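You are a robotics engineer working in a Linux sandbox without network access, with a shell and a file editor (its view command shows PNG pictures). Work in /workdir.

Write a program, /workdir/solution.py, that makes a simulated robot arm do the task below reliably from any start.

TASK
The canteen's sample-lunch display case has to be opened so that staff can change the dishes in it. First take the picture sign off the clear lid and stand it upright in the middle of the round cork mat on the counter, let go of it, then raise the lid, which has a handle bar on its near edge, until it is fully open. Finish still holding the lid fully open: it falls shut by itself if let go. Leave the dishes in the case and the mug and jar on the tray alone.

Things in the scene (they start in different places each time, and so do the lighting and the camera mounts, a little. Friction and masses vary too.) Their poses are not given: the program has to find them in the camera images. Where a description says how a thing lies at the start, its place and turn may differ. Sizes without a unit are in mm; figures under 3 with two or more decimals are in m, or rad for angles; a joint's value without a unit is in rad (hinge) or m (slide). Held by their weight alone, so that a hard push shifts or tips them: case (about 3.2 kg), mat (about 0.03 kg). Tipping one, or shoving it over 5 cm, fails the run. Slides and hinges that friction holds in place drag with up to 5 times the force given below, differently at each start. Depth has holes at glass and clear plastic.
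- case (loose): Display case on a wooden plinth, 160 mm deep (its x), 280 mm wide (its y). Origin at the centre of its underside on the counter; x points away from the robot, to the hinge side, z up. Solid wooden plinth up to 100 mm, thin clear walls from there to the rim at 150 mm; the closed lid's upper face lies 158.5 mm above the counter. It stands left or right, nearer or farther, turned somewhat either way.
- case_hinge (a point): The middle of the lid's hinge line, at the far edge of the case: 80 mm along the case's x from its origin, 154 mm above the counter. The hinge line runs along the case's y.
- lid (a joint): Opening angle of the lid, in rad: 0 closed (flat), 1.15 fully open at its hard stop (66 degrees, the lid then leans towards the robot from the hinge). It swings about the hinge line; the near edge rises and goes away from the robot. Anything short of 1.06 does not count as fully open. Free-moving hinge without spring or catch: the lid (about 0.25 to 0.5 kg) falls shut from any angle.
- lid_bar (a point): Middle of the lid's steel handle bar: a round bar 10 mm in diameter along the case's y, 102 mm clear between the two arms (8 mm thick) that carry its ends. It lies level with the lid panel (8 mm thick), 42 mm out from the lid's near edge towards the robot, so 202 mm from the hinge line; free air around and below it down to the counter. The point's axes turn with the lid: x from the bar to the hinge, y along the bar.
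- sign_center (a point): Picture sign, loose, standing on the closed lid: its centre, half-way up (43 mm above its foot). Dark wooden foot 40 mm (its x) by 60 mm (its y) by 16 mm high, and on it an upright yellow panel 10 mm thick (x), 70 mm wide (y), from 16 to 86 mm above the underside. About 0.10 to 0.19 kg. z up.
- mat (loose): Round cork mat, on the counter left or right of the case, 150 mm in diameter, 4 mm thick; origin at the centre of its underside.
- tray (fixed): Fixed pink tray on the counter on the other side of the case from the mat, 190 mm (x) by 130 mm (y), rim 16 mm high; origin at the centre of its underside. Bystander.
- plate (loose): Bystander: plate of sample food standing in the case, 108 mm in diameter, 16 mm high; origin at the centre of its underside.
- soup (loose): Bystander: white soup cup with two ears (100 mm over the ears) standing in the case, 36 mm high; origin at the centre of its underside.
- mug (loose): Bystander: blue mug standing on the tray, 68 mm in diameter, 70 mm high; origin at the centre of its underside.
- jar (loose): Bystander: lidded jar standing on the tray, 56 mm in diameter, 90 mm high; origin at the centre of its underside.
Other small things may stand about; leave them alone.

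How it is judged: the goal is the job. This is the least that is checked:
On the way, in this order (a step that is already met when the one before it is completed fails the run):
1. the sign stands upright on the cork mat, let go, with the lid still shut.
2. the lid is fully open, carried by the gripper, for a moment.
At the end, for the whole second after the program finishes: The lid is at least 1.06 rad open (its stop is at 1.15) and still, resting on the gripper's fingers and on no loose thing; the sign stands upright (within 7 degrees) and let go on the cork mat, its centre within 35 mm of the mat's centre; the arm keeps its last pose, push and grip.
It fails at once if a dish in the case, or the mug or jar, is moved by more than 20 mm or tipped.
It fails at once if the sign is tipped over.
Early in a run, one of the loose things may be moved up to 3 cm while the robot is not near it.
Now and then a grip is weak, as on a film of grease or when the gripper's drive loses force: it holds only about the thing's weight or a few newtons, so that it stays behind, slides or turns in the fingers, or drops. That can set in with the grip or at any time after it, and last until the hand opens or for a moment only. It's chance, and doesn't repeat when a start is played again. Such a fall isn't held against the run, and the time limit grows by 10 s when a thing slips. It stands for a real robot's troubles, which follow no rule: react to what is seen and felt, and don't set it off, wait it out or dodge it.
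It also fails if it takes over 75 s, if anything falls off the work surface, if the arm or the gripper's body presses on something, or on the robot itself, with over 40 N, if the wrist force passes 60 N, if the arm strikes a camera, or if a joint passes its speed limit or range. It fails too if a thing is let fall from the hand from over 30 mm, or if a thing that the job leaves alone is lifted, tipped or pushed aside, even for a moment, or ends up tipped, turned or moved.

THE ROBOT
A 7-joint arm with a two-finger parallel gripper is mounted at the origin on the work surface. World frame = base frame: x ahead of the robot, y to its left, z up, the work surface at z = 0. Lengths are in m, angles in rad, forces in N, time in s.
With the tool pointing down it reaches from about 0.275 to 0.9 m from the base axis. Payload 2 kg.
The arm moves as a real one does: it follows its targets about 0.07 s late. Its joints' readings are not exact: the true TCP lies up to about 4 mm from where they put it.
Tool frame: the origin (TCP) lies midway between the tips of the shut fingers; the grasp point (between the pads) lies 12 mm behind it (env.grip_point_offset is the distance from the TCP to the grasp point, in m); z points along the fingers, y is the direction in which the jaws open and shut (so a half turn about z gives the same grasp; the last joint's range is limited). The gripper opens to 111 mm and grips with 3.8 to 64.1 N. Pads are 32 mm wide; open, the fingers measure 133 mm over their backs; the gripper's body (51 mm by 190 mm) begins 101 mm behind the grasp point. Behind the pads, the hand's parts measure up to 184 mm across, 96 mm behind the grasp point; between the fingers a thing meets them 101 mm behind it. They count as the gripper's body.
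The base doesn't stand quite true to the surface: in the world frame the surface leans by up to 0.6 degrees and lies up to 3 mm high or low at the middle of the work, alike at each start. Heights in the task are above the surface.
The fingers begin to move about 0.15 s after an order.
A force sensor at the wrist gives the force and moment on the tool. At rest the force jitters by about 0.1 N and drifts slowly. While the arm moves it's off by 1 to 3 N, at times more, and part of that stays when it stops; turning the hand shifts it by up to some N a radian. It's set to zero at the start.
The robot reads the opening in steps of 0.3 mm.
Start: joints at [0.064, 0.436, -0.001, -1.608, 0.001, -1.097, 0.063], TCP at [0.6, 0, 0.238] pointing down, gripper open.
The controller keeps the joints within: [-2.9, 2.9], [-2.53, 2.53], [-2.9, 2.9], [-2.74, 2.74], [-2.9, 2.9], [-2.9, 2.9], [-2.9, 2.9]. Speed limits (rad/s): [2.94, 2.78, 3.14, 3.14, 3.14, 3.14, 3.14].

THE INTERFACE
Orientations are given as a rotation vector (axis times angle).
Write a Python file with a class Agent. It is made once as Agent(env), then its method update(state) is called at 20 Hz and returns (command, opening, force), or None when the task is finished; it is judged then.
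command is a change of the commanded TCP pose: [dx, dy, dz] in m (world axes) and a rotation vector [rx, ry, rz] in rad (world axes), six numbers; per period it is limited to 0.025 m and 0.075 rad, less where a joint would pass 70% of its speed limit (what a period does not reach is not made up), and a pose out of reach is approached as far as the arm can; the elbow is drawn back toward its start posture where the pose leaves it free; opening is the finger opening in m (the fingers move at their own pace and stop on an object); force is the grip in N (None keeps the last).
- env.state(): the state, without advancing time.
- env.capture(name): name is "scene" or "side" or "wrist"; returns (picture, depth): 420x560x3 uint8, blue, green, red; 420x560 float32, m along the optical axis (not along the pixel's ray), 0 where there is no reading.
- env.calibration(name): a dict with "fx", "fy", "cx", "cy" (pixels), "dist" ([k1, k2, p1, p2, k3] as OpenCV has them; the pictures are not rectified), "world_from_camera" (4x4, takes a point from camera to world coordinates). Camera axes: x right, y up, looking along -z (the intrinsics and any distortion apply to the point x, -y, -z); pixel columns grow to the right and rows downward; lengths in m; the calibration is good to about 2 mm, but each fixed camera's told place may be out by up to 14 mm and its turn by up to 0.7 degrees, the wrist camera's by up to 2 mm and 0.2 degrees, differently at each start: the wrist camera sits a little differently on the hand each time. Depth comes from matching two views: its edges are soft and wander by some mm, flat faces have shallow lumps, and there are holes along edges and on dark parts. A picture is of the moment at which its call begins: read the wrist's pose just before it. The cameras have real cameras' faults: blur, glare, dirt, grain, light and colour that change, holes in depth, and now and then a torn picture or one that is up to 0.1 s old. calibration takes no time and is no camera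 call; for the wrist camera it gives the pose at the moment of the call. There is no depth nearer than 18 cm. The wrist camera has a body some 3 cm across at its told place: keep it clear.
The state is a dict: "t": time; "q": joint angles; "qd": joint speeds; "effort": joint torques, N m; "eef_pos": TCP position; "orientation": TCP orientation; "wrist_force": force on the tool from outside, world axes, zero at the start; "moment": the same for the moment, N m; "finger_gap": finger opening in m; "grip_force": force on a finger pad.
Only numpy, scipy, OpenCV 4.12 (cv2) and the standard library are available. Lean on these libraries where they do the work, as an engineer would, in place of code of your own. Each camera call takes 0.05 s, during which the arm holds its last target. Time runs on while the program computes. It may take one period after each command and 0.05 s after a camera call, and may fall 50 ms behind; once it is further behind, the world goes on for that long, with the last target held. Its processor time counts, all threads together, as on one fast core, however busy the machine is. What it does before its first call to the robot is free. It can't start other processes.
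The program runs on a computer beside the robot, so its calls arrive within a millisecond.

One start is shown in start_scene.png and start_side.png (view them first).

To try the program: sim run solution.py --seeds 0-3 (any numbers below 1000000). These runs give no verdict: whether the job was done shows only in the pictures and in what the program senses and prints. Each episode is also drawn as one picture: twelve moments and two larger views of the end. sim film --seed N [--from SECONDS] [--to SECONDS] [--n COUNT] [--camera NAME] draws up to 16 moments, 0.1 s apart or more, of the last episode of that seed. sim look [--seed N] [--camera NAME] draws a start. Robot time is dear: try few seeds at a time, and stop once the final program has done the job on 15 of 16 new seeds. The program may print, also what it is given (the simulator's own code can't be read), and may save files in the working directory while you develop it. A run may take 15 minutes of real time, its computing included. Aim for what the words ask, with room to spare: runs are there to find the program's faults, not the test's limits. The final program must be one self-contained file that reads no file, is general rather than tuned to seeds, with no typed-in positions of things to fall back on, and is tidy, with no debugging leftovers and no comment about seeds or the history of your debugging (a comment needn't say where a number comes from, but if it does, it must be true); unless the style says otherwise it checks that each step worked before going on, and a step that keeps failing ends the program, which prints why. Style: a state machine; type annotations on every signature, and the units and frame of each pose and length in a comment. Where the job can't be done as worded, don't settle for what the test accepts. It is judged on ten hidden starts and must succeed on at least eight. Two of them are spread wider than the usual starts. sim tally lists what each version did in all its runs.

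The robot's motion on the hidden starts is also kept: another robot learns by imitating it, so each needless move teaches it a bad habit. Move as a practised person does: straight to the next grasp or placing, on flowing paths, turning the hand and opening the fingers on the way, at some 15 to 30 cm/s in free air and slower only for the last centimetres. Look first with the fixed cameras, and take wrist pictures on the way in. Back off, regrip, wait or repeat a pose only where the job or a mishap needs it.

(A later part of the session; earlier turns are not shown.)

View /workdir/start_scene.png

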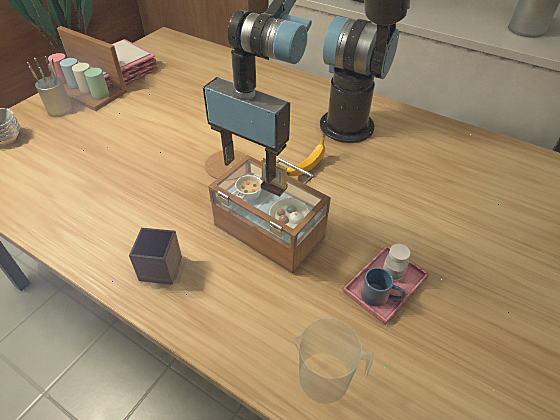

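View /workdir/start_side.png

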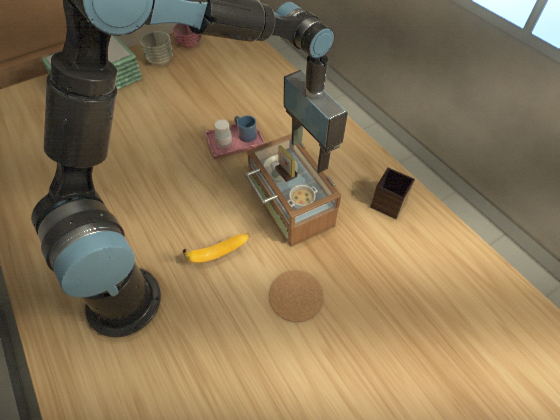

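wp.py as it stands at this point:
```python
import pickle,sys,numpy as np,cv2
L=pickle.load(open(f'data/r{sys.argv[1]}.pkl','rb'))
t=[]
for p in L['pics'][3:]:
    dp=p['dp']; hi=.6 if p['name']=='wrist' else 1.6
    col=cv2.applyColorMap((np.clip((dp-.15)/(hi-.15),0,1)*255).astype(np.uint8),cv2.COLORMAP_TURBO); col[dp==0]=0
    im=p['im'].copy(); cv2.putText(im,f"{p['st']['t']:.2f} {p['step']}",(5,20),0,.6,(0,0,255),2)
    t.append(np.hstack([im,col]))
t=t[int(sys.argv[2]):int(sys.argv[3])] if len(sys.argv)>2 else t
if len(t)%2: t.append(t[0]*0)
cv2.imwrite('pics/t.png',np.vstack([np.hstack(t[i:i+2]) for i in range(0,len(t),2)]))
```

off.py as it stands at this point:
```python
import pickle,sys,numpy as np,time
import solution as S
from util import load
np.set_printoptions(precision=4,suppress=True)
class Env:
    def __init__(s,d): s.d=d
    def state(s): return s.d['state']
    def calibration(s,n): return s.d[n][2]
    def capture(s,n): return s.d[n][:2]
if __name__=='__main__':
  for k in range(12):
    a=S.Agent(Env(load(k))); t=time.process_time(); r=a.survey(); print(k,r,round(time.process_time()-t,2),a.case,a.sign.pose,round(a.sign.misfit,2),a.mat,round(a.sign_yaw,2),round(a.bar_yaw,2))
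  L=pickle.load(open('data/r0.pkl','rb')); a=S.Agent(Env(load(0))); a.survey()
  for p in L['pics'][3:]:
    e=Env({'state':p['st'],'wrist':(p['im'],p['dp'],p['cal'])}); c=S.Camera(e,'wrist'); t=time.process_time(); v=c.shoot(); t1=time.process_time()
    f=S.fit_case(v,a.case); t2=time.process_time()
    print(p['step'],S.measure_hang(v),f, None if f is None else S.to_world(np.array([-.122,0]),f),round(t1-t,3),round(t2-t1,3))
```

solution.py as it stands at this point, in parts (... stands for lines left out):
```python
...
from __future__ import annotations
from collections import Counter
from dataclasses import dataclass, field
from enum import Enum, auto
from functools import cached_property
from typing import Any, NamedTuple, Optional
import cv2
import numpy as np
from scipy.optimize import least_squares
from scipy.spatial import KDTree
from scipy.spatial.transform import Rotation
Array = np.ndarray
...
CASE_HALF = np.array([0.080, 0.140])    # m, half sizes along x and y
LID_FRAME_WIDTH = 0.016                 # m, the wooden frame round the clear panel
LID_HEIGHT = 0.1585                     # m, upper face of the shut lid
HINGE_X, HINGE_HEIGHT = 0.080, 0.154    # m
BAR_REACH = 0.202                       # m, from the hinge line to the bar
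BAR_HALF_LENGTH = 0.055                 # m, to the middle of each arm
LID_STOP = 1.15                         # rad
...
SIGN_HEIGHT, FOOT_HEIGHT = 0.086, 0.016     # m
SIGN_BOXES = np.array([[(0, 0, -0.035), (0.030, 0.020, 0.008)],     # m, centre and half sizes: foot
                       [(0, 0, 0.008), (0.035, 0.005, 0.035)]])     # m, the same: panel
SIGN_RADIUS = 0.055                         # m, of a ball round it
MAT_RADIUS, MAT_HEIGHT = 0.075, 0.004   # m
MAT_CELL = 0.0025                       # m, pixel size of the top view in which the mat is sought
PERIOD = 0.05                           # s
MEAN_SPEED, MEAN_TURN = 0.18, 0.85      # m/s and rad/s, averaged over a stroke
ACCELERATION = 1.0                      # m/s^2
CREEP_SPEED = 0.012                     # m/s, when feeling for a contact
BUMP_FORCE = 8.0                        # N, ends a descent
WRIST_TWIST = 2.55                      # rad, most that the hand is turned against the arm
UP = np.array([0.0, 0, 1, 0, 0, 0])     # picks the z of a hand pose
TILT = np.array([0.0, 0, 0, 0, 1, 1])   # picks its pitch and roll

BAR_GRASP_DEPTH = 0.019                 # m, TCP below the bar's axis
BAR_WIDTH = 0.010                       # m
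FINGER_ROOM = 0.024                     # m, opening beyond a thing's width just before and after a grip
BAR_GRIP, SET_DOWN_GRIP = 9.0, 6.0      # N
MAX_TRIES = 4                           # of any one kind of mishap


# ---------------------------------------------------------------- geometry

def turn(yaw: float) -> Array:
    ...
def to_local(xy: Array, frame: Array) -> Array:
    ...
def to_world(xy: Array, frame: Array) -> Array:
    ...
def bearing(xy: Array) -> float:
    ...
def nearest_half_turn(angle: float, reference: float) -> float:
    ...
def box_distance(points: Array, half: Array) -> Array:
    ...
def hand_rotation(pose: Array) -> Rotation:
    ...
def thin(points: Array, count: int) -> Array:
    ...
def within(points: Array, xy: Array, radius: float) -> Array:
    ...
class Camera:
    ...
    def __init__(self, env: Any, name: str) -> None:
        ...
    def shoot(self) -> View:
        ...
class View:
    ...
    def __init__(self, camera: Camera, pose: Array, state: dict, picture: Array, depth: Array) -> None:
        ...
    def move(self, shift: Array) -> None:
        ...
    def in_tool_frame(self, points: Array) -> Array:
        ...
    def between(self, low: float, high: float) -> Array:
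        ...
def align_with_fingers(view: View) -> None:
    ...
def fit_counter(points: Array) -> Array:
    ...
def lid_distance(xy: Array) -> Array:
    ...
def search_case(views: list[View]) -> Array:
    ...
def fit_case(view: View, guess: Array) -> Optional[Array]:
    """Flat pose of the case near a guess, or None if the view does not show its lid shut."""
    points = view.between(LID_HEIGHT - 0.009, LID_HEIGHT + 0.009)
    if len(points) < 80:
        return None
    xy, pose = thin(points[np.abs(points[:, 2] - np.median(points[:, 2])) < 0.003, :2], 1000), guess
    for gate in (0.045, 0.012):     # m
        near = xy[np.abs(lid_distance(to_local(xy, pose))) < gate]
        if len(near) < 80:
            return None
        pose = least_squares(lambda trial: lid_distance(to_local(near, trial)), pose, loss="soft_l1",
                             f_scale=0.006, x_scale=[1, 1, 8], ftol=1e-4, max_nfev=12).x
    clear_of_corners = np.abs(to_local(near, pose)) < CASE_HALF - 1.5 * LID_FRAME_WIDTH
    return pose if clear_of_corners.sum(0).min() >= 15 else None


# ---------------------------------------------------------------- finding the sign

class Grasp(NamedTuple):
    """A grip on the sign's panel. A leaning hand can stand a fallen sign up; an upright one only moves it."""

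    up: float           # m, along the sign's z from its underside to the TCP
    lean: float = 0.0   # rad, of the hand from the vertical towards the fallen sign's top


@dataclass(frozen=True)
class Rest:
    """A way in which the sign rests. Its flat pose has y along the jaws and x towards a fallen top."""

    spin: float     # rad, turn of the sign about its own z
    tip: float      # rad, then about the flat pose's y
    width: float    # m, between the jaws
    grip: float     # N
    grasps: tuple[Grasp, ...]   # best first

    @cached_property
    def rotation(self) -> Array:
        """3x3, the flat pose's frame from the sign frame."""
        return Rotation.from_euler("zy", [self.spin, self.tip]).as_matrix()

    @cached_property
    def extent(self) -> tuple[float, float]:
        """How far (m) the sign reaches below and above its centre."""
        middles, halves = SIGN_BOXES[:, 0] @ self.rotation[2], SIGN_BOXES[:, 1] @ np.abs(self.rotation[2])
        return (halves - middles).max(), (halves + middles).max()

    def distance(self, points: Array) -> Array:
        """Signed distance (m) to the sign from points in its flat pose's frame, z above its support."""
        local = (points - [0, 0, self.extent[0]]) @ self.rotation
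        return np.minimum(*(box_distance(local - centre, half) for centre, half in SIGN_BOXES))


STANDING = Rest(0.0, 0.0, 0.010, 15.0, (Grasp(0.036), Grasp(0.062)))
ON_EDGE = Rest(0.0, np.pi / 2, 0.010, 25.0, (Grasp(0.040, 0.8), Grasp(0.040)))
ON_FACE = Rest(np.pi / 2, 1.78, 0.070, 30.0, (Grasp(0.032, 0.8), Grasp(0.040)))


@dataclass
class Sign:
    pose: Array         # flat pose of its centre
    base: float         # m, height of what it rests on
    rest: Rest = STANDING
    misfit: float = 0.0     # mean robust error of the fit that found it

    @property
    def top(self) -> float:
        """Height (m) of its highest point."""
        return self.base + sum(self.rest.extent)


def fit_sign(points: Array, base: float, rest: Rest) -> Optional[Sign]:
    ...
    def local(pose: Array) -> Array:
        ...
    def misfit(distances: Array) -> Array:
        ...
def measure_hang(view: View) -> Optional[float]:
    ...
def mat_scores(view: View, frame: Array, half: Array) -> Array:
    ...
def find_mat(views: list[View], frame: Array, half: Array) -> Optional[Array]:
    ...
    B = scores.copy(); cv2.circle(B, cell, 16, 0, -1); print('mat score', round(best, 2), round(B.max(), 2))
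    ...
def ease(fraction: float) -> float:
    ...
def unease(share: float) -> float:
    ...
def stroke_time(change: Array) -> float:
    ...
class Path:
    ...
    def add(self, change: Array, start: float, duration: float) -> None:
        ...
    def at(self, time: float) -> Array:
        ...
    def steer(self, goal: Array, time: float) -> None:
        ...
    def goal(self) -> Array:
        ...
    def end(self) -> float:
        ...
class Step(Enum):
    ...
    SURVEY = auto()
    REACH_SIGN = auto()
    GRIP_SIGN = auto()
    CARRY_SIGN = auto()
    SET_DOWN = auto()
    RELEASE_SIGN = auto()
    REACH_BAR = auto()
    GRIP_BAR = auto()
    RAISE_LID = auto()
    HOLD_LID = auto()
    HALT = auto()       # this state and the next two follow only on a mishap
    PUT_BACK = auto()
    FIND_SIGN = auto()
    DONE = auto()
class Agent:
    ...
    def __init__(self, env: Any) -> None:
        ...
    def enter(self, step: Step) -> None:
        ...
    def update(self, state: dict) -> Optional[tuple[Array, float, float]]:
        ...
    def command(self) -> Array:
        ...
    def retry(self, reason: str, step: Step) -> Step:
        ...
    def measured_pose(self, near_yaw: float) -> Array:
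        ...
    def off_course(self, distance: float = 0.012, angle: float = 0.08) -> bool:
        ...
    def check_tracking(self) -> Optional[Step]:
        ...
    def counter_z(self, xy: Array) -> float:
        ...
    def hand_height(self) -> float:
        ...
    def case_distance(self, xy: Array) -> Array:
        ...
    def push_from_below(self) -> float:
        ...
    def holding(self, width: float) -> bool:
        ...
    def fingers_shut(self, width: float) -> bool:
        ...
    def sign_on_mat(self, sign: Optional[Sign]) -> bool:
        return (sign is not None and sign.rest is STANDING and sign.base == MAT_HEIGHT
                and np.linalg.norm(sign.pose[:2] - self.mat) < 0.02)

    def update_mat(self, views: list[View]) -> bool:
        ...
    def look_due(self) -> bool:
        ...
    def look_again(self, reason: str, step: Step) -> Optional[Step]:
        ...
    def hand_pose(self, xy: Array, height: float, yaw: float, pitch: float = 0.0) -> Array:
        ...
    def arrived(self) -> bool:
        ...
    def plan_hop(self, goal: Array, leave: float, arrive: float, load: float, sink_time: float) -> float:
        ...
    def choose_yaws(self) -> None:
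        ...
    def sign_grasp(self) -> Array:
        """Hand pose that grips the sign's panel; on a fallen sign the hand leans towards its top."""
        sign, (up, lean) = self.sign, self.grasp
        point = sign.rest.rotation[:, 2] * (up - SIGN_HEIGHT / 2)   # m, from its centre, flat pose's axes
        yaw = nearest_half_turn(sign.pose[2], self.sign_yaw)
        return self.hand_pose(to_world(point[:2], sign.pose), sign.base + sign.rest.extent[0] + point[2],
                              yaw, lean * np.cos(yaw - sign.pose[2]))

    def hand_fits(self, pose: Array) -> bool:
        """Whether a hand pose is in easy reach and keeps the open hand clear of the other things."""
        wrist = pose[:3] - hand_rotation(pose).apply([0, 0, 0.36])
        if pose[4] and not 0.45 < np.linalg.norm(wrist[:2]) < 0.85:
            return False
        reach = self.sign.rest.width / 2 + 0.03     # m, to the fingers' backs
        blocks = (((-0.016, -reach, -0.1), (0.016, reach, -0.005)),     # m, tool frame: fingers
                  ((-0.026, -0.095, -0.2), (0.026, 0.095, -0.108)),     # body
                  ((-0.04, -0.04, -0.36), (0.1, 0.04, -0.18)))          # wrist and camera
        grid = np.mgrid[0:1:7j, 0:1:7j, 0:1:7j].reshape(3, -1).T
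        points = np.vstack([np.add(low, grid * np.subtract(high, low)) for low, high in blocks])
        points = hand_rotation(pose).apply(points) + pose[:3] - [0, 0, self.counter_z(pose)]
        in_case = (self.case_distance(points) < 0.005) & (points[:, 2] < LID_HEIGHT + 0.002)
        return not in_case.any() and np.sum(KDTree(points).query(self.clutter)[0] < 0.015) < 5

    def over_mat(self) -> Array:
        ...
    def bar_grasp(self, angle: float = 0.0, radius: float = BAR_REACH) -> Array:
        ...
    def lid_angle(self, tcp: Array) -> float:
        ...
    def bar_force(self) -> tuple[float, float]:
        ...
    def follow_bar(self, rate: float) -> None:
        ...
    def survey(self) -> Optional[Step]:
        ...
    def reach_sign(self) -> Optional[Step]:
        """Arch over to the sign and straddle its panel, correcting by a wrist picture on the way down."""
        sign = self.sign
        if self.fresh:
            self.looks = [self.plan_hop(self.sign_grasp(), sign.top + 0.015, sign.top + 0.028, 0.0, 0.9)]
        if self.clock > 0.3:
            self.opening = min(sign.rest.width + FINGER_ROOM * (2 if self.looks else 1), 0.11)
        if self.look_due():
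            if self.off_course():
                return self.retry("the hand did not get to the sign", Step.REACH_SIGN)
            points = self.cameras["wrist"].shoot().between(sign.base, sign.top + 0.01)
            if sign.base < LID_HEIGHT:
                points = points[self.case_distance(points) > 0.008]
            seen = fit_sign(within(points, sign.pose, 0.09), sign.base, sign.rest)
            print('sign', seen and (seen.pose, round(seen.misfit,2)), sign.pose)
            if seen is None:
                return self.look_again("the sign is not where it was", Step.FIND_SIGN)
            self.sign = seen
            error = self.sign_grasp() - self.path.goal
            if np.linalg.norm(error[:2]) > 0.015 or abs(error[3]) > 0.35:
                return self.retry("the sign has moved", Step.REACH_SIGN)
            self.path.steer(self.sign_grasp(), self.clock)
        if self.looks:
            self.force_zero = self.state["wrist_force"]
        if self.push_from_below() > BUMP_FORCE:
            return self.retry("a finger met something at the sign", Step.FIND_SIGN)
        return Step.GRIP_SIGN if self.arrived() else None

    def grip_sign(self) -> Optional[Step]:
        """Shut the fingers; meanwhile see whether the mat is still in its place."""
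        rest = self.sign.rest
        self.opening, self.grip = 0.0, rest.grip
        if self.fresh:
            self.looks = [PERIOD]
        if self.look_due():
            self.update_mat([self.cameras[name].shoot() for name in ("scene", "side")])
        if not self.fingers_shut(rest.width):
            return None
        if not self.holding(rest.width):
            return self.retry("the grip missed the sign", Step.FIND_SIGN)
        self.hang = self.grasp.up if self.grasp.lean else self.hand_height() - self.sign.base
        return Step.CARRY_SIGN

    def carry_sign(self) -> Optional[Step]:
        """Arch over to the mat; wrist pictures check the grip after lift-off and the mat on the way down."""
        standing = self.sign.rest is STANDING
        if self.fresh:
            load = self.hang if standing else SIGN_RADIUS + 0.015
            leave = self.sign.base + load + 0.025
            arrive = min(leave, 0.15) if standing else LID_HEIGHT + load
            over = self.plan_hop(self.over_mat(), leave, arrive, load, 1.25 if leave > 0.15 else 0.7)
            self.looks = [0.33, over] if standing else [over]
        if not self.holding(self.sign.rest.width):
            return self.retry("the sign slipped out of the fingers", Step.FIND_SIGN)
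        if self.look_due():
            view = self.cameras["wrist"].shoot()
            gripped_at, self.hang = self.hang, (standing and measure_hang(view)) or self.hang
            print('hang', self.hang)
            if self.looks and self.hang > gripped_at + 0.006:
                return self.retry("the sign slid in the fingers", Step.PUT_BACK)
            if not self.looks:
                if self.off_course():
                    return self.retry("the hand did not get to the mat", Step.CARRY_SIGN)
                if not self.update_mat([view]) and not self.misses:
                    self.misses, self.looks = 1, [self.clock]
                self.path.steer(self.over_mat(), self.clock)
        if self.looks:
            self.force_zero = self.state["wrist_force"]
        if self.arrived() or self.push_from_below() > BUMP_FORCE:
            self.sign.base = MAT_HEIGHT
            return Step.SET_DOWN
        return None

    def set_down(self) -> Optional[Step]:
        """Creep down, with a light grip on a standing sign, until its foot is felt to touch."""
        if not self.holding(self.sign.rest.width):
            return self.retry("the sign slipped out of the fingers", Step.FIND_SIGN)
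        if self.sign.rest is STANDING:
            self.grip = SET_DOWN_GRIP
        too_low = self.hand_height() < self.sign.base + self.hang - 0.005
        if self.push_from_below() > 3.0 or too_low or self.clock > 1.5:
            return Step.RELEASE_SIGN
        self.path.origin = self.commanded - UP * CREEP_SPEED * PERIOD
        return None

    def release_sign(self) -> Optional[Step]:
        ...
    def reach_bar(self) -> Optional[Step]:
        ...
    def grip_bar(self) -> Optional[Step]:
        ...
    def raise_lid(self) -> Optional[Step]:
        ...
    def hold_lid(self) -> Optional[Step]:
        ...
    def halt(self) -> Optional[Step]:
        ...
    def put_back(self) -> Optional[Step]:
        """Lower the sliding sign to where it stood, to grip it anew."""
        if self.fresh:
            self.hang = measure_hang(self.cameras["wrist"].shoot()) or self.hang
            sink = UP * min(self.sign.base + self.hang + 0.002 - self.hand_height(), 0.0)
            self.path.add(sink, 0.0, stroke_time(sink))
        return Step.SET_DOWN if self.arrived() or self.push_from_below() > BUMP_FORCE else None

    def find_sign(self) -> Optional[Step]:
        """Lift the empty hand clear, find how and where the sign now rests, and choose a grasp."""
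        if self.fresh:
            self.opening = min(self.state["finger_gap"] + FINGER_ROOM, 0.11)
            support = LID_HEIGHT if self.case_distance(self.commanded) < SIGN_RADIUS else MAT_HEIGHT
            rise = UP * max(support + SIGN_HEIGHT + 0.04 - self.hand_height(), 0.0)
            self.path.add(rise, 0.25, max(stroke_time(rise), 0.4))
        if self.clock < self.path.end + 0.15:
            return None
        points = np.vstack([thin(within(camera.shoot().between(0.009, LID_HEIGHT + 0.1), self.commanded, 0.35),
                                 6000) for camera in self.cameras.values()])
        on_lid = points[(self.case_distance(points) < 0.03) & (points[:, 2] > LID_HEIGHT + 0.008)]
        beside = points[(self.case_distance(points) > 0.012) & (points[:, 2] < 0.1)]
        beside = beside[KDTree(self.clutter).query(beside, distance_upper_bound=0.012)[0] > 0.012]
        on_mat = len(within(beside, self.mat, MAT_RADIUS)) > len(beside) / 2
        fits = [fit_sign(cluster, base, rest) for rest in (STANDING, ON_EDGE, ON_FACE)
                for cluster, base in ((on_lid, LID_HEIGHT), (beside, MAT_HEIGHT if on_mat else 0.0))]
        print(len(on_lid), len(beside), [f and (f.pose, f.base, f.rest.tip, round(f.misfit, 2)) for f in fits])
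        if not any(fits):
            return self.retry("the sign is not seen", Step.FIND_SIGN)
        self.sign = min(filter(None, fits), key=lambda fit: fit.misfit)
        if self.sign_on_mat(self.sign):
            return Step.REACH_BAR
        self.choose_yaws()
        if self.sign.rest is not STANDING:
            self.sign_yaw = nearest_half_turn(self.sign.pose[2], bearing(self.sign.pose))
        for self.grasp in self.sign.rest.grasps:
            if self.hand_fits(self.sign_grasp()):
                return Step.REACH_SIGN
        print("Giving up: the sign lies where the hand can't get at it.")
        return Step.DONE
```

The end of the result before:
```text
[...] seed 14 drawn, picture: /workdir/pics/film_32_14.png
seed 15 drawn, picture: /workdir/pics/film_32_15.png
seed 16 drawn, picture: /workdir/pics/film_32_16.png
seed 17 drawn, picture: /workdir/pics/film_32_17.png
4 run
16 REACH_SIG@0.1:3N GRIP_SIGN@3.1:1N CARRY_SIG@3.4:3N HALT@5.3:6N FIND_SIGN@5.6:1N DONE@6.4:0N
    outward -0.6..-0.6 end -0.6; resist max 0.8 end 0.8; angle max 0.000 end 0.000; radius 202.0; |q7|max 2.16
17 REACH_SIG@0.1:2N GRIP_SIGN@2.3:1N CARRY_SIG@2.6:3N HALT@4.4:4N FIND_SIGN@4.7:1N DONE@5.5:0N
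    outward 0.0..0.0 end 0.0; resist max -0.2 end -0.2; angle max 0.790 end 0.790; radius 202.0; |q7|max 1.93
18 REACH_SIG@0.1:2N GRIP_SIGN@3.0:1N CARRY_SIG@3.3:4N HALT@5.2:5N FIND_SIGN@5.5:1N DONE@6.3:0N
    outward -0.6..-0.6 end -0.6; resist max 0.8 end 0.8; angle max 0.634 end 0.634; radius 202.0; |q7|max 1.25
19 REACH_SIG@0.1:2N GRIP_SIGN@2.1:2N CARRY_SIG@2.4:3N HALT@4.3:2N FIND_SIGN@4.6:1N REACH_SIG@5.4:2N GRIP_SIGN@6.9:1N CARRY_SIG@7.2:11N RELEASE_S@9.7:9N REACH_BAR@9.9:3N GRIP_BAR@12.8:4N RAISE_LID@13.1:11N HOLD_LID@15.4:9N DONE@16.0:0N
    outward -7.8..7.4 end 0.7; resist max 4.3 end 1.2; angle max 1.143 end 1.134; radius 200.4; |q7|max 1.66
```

```bash
cd /workdir; python3 -c "
import cv2,numpy as np
cv2.imwrite('pics/t.png',np.vstack([cv2.imread(f'pics/film_32_{k}.png')[675:] for k in (14,15,16,17)]))"; python3 wp.py 19 4 11; cp pics/t.png pics/t2.png;  python3 -c "
import cv2,numpy as np
cv2.imwrite('pics/t.png',np.vstack([cv2.imread(f'pics/film_32_{k}.png')[675:] for k in (14,15,16,17)]))"
```

View /workdir/pics/t.png

View /workdir/pics/t2.png

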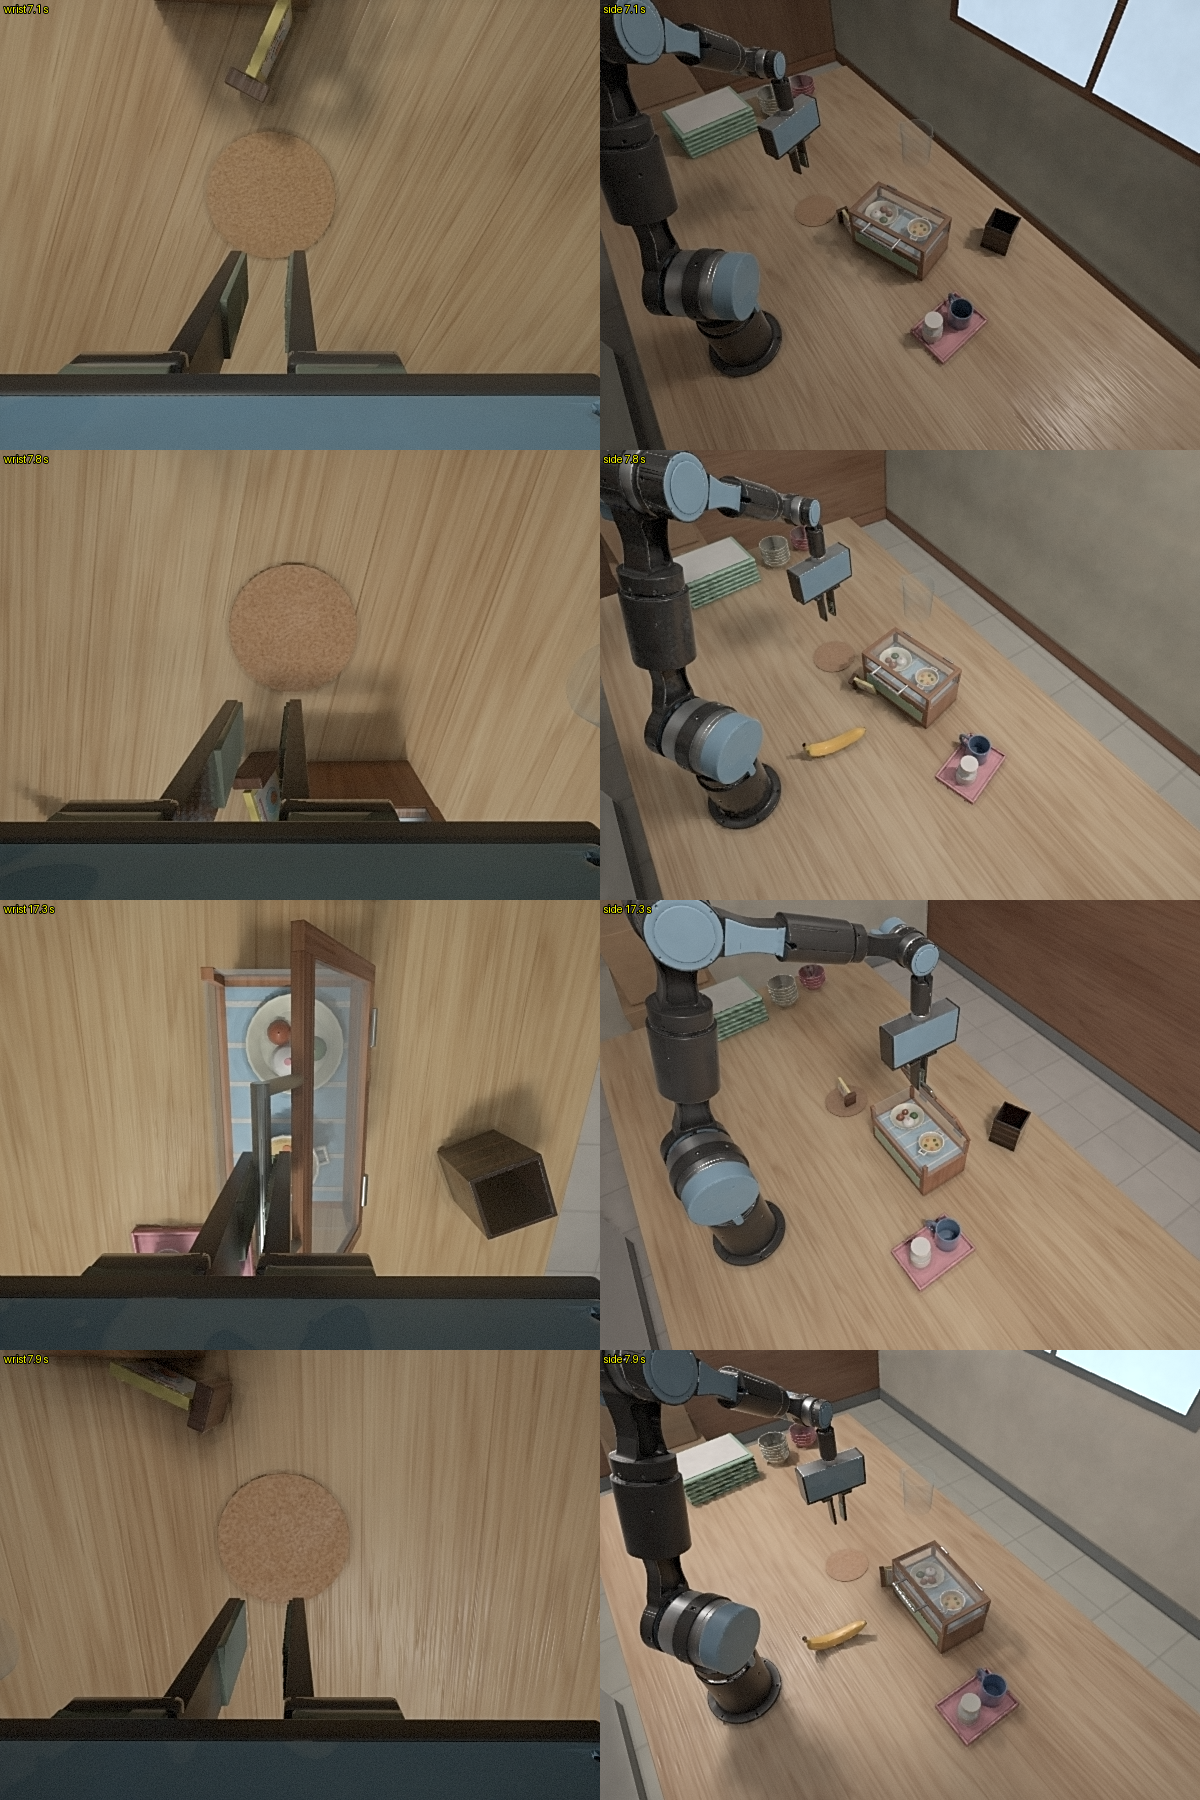

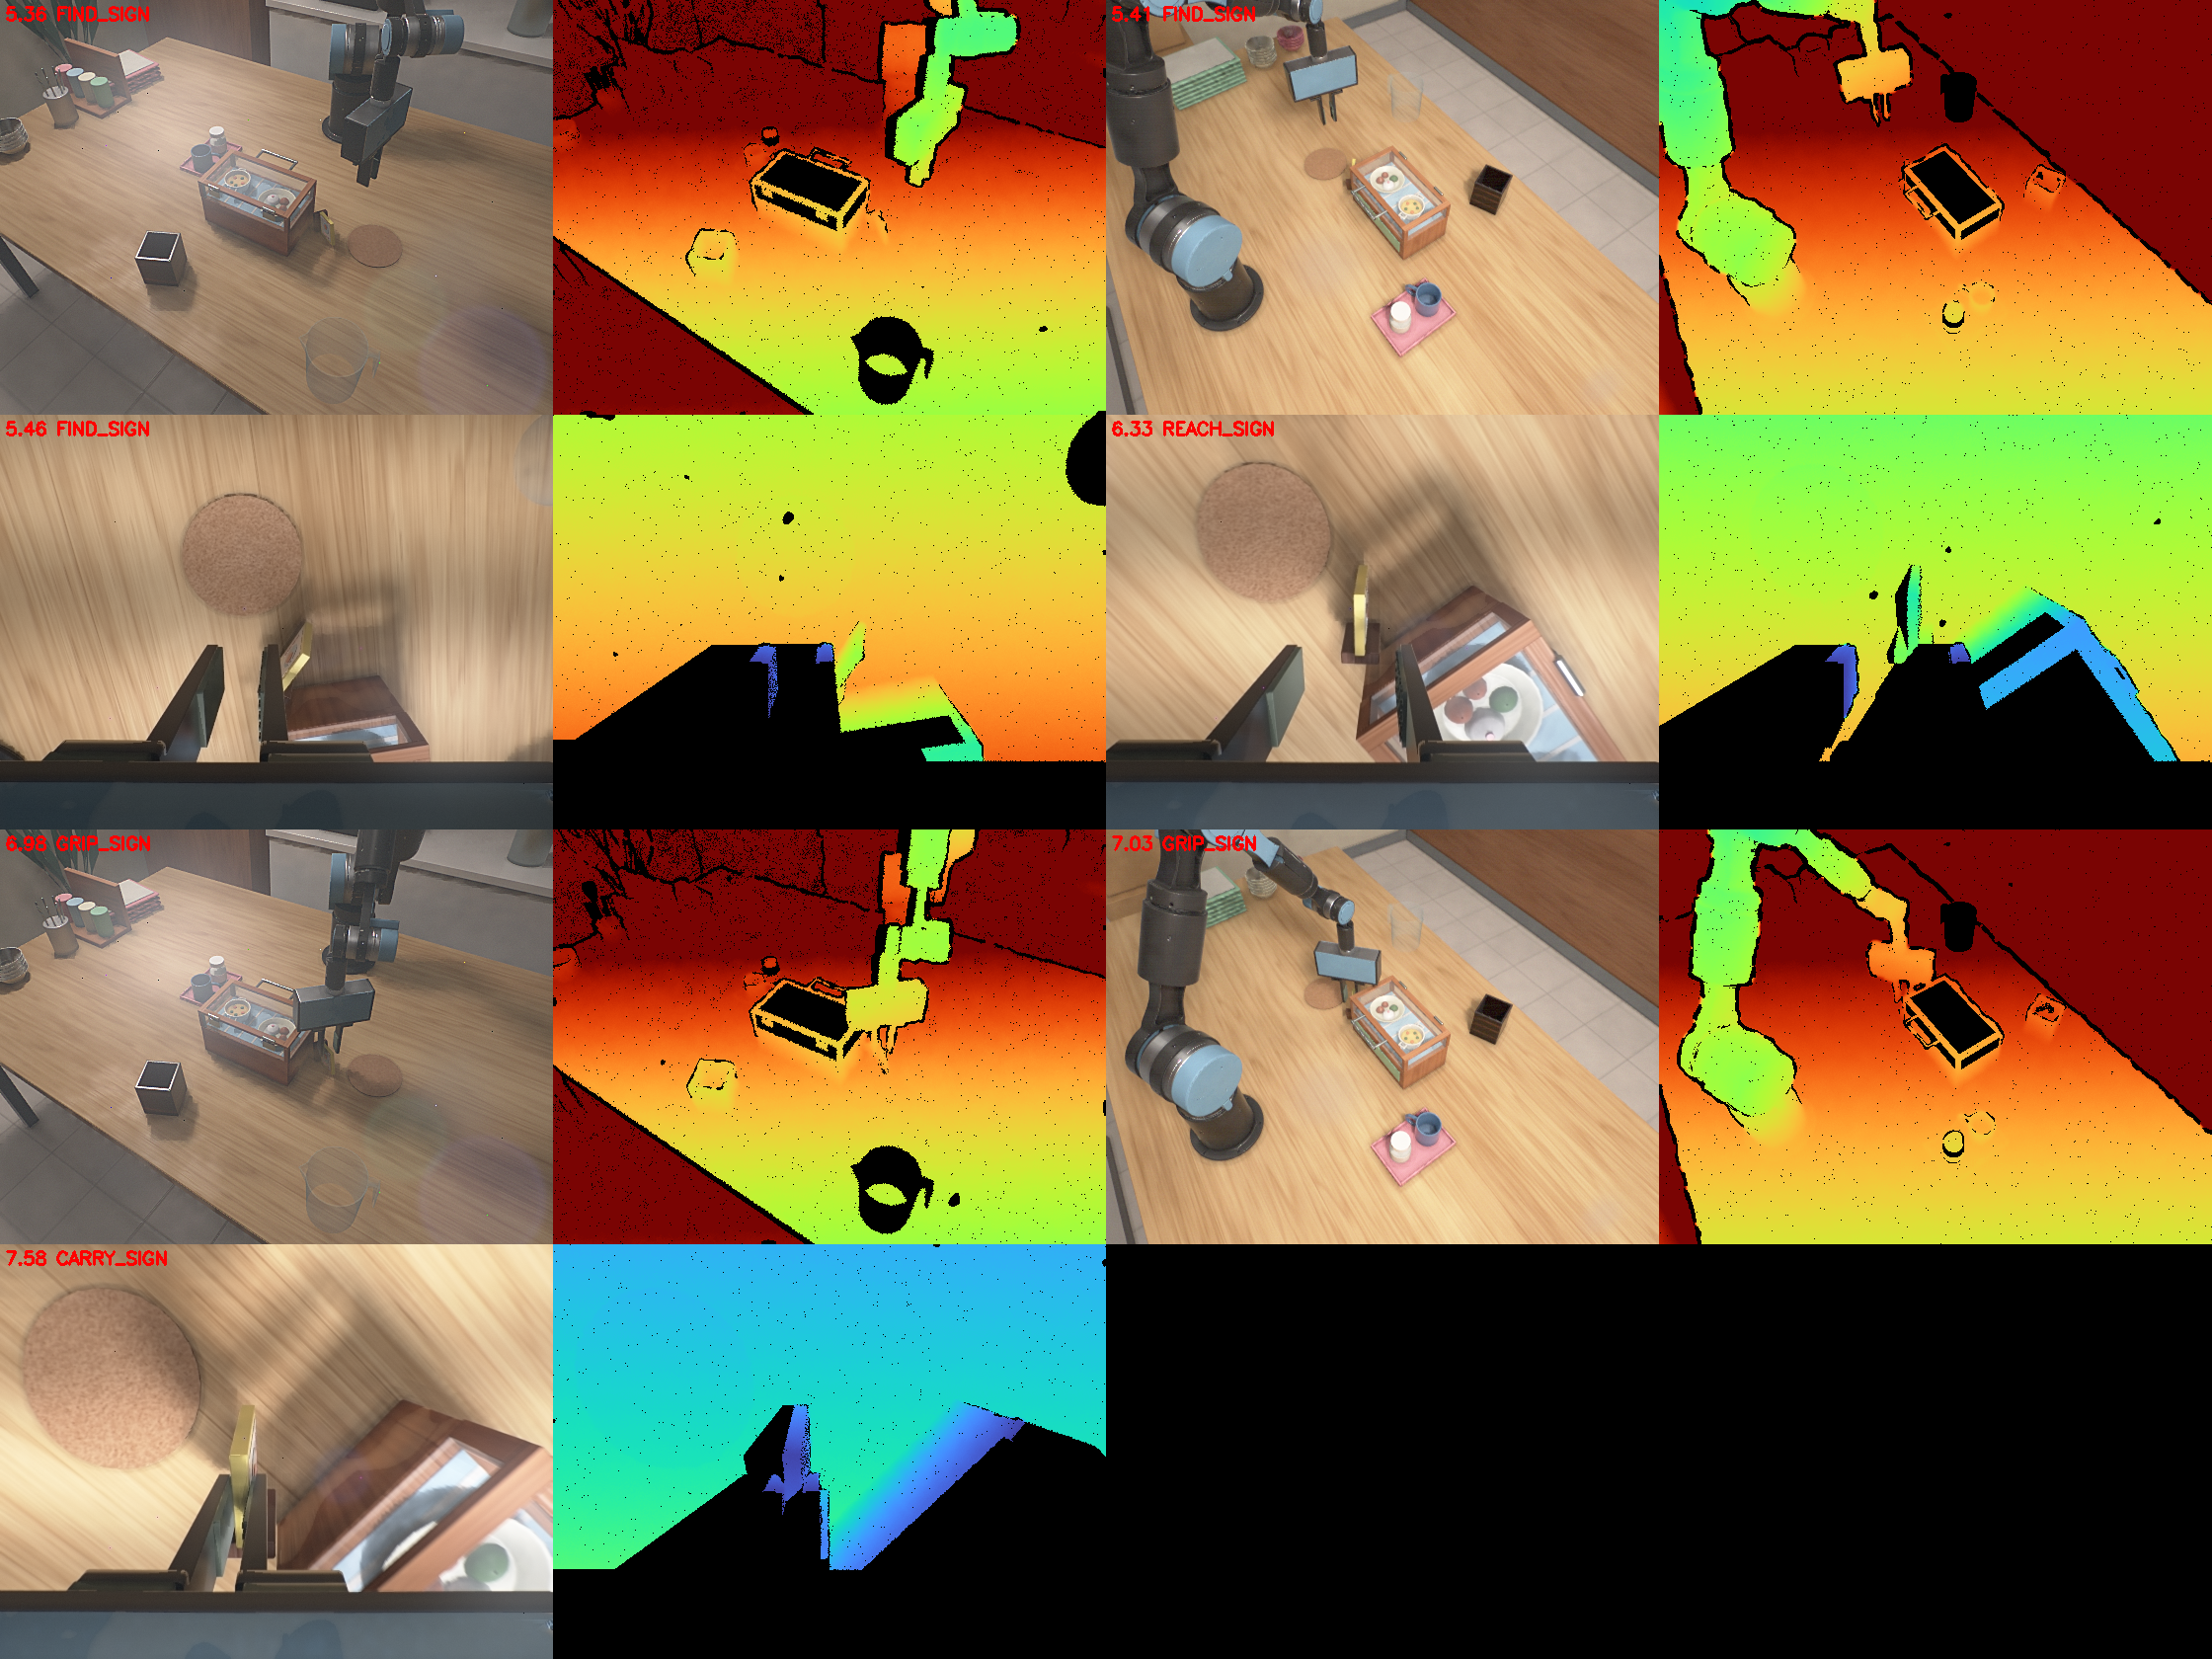

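```bash
cd /workdir; python3 - <<'E'
import pickle,numpy as np
import solution as S
np.set_printoptions(precision=1,suppress=True,linewidth=260,floatmode='fixed')
for k in (3,4,5,6,7,8,11,13,15,16,17,18,19):
    L=pickle.load(open(f'data/r{k}.pkl','rb')); R=L['rows']; i=[r['step'] for r in R].index('CARRY_SIGN'); c=L['vars']['case']
    rows=[r for r in R[i:i+38]]
    z0=R[i-3]['st']['wrist_force'][2]
    print(k,'Fz',' '.join(f"{r['st']['wrist_force'][2]-z0:4.1f}{'*' if r['st']['grip_force']<7 else ' '}" for r in rows[8:]))
    if k>12: print(k,'d ',' '.join(f"{S.box_distance(S.to_local(r['st']['eef_pos'][:2],c),S.CASE_HALF)*1000:4.0f} " for r in rows[8:]))
E
```

```text
3 Fz -0.1  -0.3  -0.6  -0.7  -0.9  -0.8  -1.3  -1.2  -0.9  -0.8  -0.6  -0.5  -0.4  -0.8  -0.8  -0.4  -0.5  -1.0  -0.3  -0.1  -0.4  -1.2  -1.8  -1.7  -0.3  -0.5  -1.0  -1.2  -0.8  -0.9 
4 Fz -0.3  -1.3  -1.2  -1.0  -1.6  -1.7  -1.3  -1.6  -0.8  -1.3  -0.7  -0.5  -1.2  -0.7  -1.3  -1.2  -0.6  -0.6  -1.2  -1.3  -0.3  -0.3  -1.0  -1.0  -1.3  -1.4  -1.2  -1.0  -2.0  -1.0 
5 Fz -0.2  -0.5  -0.4  -0.9  -1.0  -1.6  -0.7  -1.1  -0.9  -0.2  -0.7  -0.4  -1.4  -0.8  -0.7  -1.1  -1.5  -0.2  -0.3  -1.4  -0.4  -1.1  -1.1  -0.8  -0.8  -0.3  -0.2  -0.5  -1.7  -0.1 
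6 Fz -0.1  -1.1  -1.3  -0.9  -1.6  -0.9  -0.2  -0.1  -0.7  -0.9  -0.9  -1.2  -0.9  -1.0  -1.1  -2.0  -0.7  -1.0  -1.1  -1.9  -1.7  -2.0  -0.6  -0.8  -0.4  -0.1  -0.1  -0.9  -1.0  -1.5 
7 Fz  0.4  -0.1  -0.4  -1.3  -1.8  -0.7  -1.4  -2.0  -1.6  -1.3  -0.8  -0.5  -0.8  -0.2  -0.5  -0.9  -0.7  -0.0  -0.4  -2.6  -1.6  -0.7  -1.7  -1.2  -0.7  -1.0  -1.9  -1.7  -1.4  -0.8 
8 Fz  0.0  -0.4  -1.0  -0.6  -0.6  -0.6  -1.0  -1.6  -1.6  -1.3  -0.4  -0.7  -1.3  -0.7  -0.6  -0.4  -1.5  -0.7   0.1   0.1   0.2   0.7   0.0  -0.4  -0.5   0.1   0.4  -0.0   0.1  -1.9 
11 Fz  0.3  -0.7  -1.4  -0.7  -1.7  -1.6  -2.3  -1.3  -0.7  -0.0   0.6  -0.5  -0.7  -1.1  -1.1  -1.0  -1.6  -1.9  -0.9  -1.3  -0.9  -0.6  -2.0  -0.8  -0.5  -0.4  -0.0  -0.5   0.0  -1.3 
13 Fz  0.0  -0.8  -0.6  -1.2  -1.8  -2.2  -1.9  -1.6  -0.8  -1.0  -1.3  -2.2  -2.2  -1.3  -3.0  -2.4  -1.0  -0.5*  0.9*  0.3* -0.1*  0.6* -0.2* -1.9  -1.4  -1.5  -1.3  -1.6  -1.0  -1.3 
13 d   -58   -59   -60   -62   -65   -68   -71   -75   -78   -78   -73   -67   -59   -51   -43   -34   -25   -16    -7     3    12    22    32    42    53    64    75    86    97   108 
15 Fz  0.1  -0.5  -1.4  -0.3  -0.3  -1.1  -1.0  -0.5   0.0  -0.8  -1.3  -1.4  -1.5  -0.8  -1.3  -0.8  -1.0   1.5*  1.3*  0.6*  1.4*  0.2*  0.6* -1.4  -0.2  -0.9  -0.8  -0.7  -1.3  -0.7 
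15 d   -46   -46   -45   -44   -44   -43   -42   -42   -41   -40   -40   -39   -38   -37   -36   -35   -34   -33   -32   -27   -13     1    15    30    44    58    72    86    99   112 
16 Fz  0.8   0.0  -0.0  -1.3  -1.9  -2.1  -1.3  -0.6  -0.5  -0.9  -1.2  -0.4  -0.2  -1.0  -0.6  -1.4  -0.6  -1.2  -1.5   0.0*  0.4*  1.4*  0.6*  0.6*  0.8*  1.7*  1.0*  1.4*  1.4*  1.4*
16 d   -68   -67   -65   -60   -55   -48   -41   -32   -23   -13    -3     8    19    30    42    54    66    78    90   103   116   129   141   153   164   174   183   191   199   205 
17 Fz -0.6  -1.0  -0.9  -1.0  -1.8  -1.3  -0.4  -1.7  -0.6  -1.2  -1.2  -1.2  -2.7  -2.0  -1.5  -1.7  -2.0  -1.6  -1.4   1.4*  0.5*  0.2*  0.3*  0.7*  1.7*  1.1*  0.5* -0.0*  0.1* -3.9*
17 d   -54   -54   -55   -58   -60   -62   -59   -50   -40   -29   -18    -6     7    20    33    47    60    74    88   101   114   126   139   150   161   171   180   188   195   200 
18 Fz  0.6  -0.7  -0.2   0.0  -0.5  -0.5  -0.9  -0.3  -0.9  -0.7   0.2  -0.4  -0.3  -0.1  -0.8  -1.5  -0.3  -0.4   0.2   0.5*  0.7*  0.3*  1.3*  1.1*  1.6*  2.0*  2.9*  2.2*  2.1* -3.1*
18 d   -41   -40   -40   -39   -37   -35   -34   -33   -32   -30   -29   -27   -25   -23   -21   -18    -4    10    24    38    52    65    78    90   101   112   122   131   139   146 
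19 Fz -0.1  -0.3  -0.0  -0.8  -0.9  -1.1  -0.7   0.0  -0.4  -0.9   0.1  -0.0  -0.5  -0.7  -0.0  -0.4  -0.7  -0.5  -0.0   0.1*  1.1*  0.7*  0.9*  0.3* -0.3*  0.6*  0.2*  0.5*  1.6*  0.5*
19 d   -78   -78   -79   -79   -77   -76   -74   -73   -71   -69   -67   -65   -62   -60   -54   -41   -27   -14     0    14    28    42    56    69    82    94   107   118   129   139
```

```bash
cd /workdir; python3 - <<'E'
s=open('solution.py').read()
def rep(a,b):
    global s
    assert s.count(a)==1,(s.count(a),a); s=s.replace(a,b)
rep('''    lean: float = 0.0   # rad, of the hand from the vertical towards the fallen sign's top
''','''    lean: float = 0.0   # rad, of the hand from the vertical towards the fallen sign's top
    raised: float = 0.0     # m, TCP above the sign's z axis, which keeps the hand's body over the case
''')
rep('''ON_EDGE = Rest(0.0, np.pi / 2, 0.010, 25.0, (Grasp(0.040, 0.8), Grasp(0.040)))
ON_FACE = Rest(np.pi / 2, 1.78, 0.070, 30.0, (Grasp(0.032, 0.8), Grasp(0.040)))
''','''ON_FACE = Rest(np.pi / 2, 1.78, 0.070, 30.0, (Grasp(0.032, 0.8), Grasp(0.040)))
ON_EDGE = [Rest(0.0, tip, 0.010, 25.0, (Grasp(0.040, tip / 2), Grasp(0.038, 0, 0.02), Grasp(0.060, 0, 0.02)))
           for tip in np.radians([30, 50, 70, 90])]     # short of 90 degrees it is propped on something
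''')
rep('''    @property
    def top(self)''','''    @property
    def surely_upright(self) -> bool:
        return self.rest is STANDING and self.misfit < 0.7

    @property
    def top(self)''')
rep("sign, (up, lean) = self.sign, self.grasp","sign, (up, lean, raised) = self.sign, self.grasp")
rep('''        return self.hand_pose(to_world(point[:2], sign.pose), sign.base + sign.rest.extent[0] + point[2],
                              yaw, lean * np.cos(yaw - sign.pose[2]))
''','''        height = sign.base + sign.rest.extent[0] + point[2] + raised
        return self.hand_pose(to_world(point[:2], sign.pose), height, yaw, lean * np.cos(yaw - sign.pose[2]))
''')
rep('''        reach = self.sign.rest.width / 2 + 0.03     # m, to the fingers' backs
''','''        reach = (self.sign.rest.width + FINGER_ROOM) / 2 + 0.011    # m, to the fingers' backs
''')
rep('''        return (sign is not None and sign.rest is STANDING and sign.base == MAT_HEIGHT
''','''        return (sign is not None and sign.surely_upright and sign.base == MAT_HEIGHT
''')
rep('''            if seen is None:
                return self.look_again("the sign is not where it was"''','''            if seen is None or (sign.rest is STANDING and not seen.surely_upright):
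                return self.look_again("the sign is not where it was"''')
rep('''            self.opening = min(sign.rest.width + FINGER_ROOM * (2 if self.looks else 1), 0.11)
''','''            wide = self.looks and sign.base == LID_HEIGHT   # for a clear view between the fingers
            self.opening = min(sign.rest.width + FINGER_ROOM * (2 if wide else 1), MAX_OPENING)
''')
rep("FINGER_ROOM, 0.11)","FINGER_ROOM, MAX_OPENING)")
rep('''BAR_GRIP, SET_DOWN''','''MAX_OPENING = 0.11                      # m
BAR_GRIP, SET_DOWN''')
rep("(STANDING, ON_EDGE, ON_FACE)","(STANDING, ON_FACE, *ON_EDGE)")
rep('''            return self.retry("the sign slipped out of the fingers", Step.FIND_SIGN)
        if self.look_due():
''','''            return self.retry("the sign slipped out of the fingers", Step.FIND_SIGN)
        can_put_back = self.clock < 0.35 or self.case_distance(self.commanded) < -0.035
        if standing and can_put_back and self.state["grip_force"] < 0.4 * self.grip:
            return self.retry("the grip on the sign went weak", Step.PUT_BACK)
        if self.look_due():
''')
rep('''"""Lower the sliding sign to where it stood, to grip it anew."""''','''"""Lower the sliding sign straight down, to grip it anew."""''')
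rep('''        if self.fresh:
            self.hang = measure_hang(self.cameras''','''        if self.fresh:
            if self.case_distance(self.commanded) < 0:
                self.sign.base = LID_HEIGHT
            self.hang = measure_hang(self.cameras''')
open('solution.py','w').write(s)
E
cat > rep.py <<'E'
import pickle,sys,numpy as np,time
import solution as S
from off import Env
for k in sys.argv[1:]:
    L=pickle.load(open(f'data/r{k}.pkl','rb')); P=L['pics']
    def d(ps): return dict(state=ps[0]['st'],**{p['name']:(p['im'],p['dp'],p['cal']) for p in ps})
    e=Env(d(P[:3])); a=S.Agent(e); a.survey(); a.mat=L['vars']['mat']
    f=[p for p in P if p['step']=='FIND_SIGN'][:3]; e.d=d(f); a.state=e.d['state']; a.commanded=a.measured_pose(0); a.enter(S.Step.FIND_SIGN); a.fresh=False; a.clock=5
    t=time.process_time(); print(k,a.find_sign(),a.grasp,a.sign.rest.tip,a.case_distance(a.sign.pose),round(time.process_time()-t,2)); print()
E
python3 rep.py 10 12 14 15 16 17 18 19 | grep -v -e score -e pad | sed 's/np.float64//g; s/None, //g'
```

```text
0 855 [(array([0.429 , 0.1474, 4.3567]), 0.0, (1.5707963267948966), 0.77)]
10 Step.REACH_SIGN Grasp(up=0.038, lean=0, raised=0.02) 1.5707963267948966 0.06335635874667196 0.44

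0 1040 [(array([0.3743, 0.1739, 3.9098]), 0.0, 1.78, 0.8), None]
12 Step.REACH_SIGN Grasp(up=0.04, lean=0.0, raised=0.0) 1.78 0.11089780102286964 0.74

8 2854 [(array([ 0.5839, -0.2842, -1.0345]), 0.0, 1.78, 0.39), None]
14 Step.REACH_SIGN Grasp(up=0.04, lean=0.0, raised=0.0) 1.78 0.15760632156858206 0.51

1 2073 [(array([ 0.6214, -0.2244, -1.3258]), 0.004, 0.0, 0.5), (array([ 0.6229, -0.2119, -1.5056]), 0.004, (1.2217304763960306), 1.54), None]
15 Step.REACH_SIGN Grasp(up=0.036, lean=0.0, raised=0.0) 0.0 0.19945240047032747 0.54

0 3150 [(array([ 0.5574,  0.0971, -0.4128]), 0.0, (1.5707963267948966), 0.75)]
16 Step.REACH_SIGN Grasp(up=0.038, lean=0, raised=0.02) 1.5707963267948966 0.03620974331069493 0.53

0 2236 [(array([0.4464, 0.2045, 4.6212]), 0.0, (1.5707963267948966), 0.31)]
17 Step.REACH_SIGN Grasp(up=0.038, lean=0, raised=0.02) 1.5707963267948966 0.04850625803204453 0.45

0 519 [(array([ 0.465 ,  0.1374, -1.1238]), 0.0, (1.5707963267948966), 1.17)]
Giving up: the sign lies where the hand can't get at it.
18 Step.DONE Grasp(up=0.06, lean=0, raised=0.02) 1.5707963267948966 0.029269986782816906 0.47

4 822 [(array([0.5078, 0.1704, 0.9364]), 0.0, 0.0, 1.23), (array([0.5033, 0.1664, 0.8909]), 0.0, (1.2217304763960306), 0.69), (array([0.5074, 0.1732, 0.9607]), 0.0, (1.5707963267948966), 1.61)]
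19 Step.REACH_SIGN Grasp(up=0.04, lean=(0.6108652381980153), raised=0.0) 1.2217304763960306 0.05446742387068687 0.47
```

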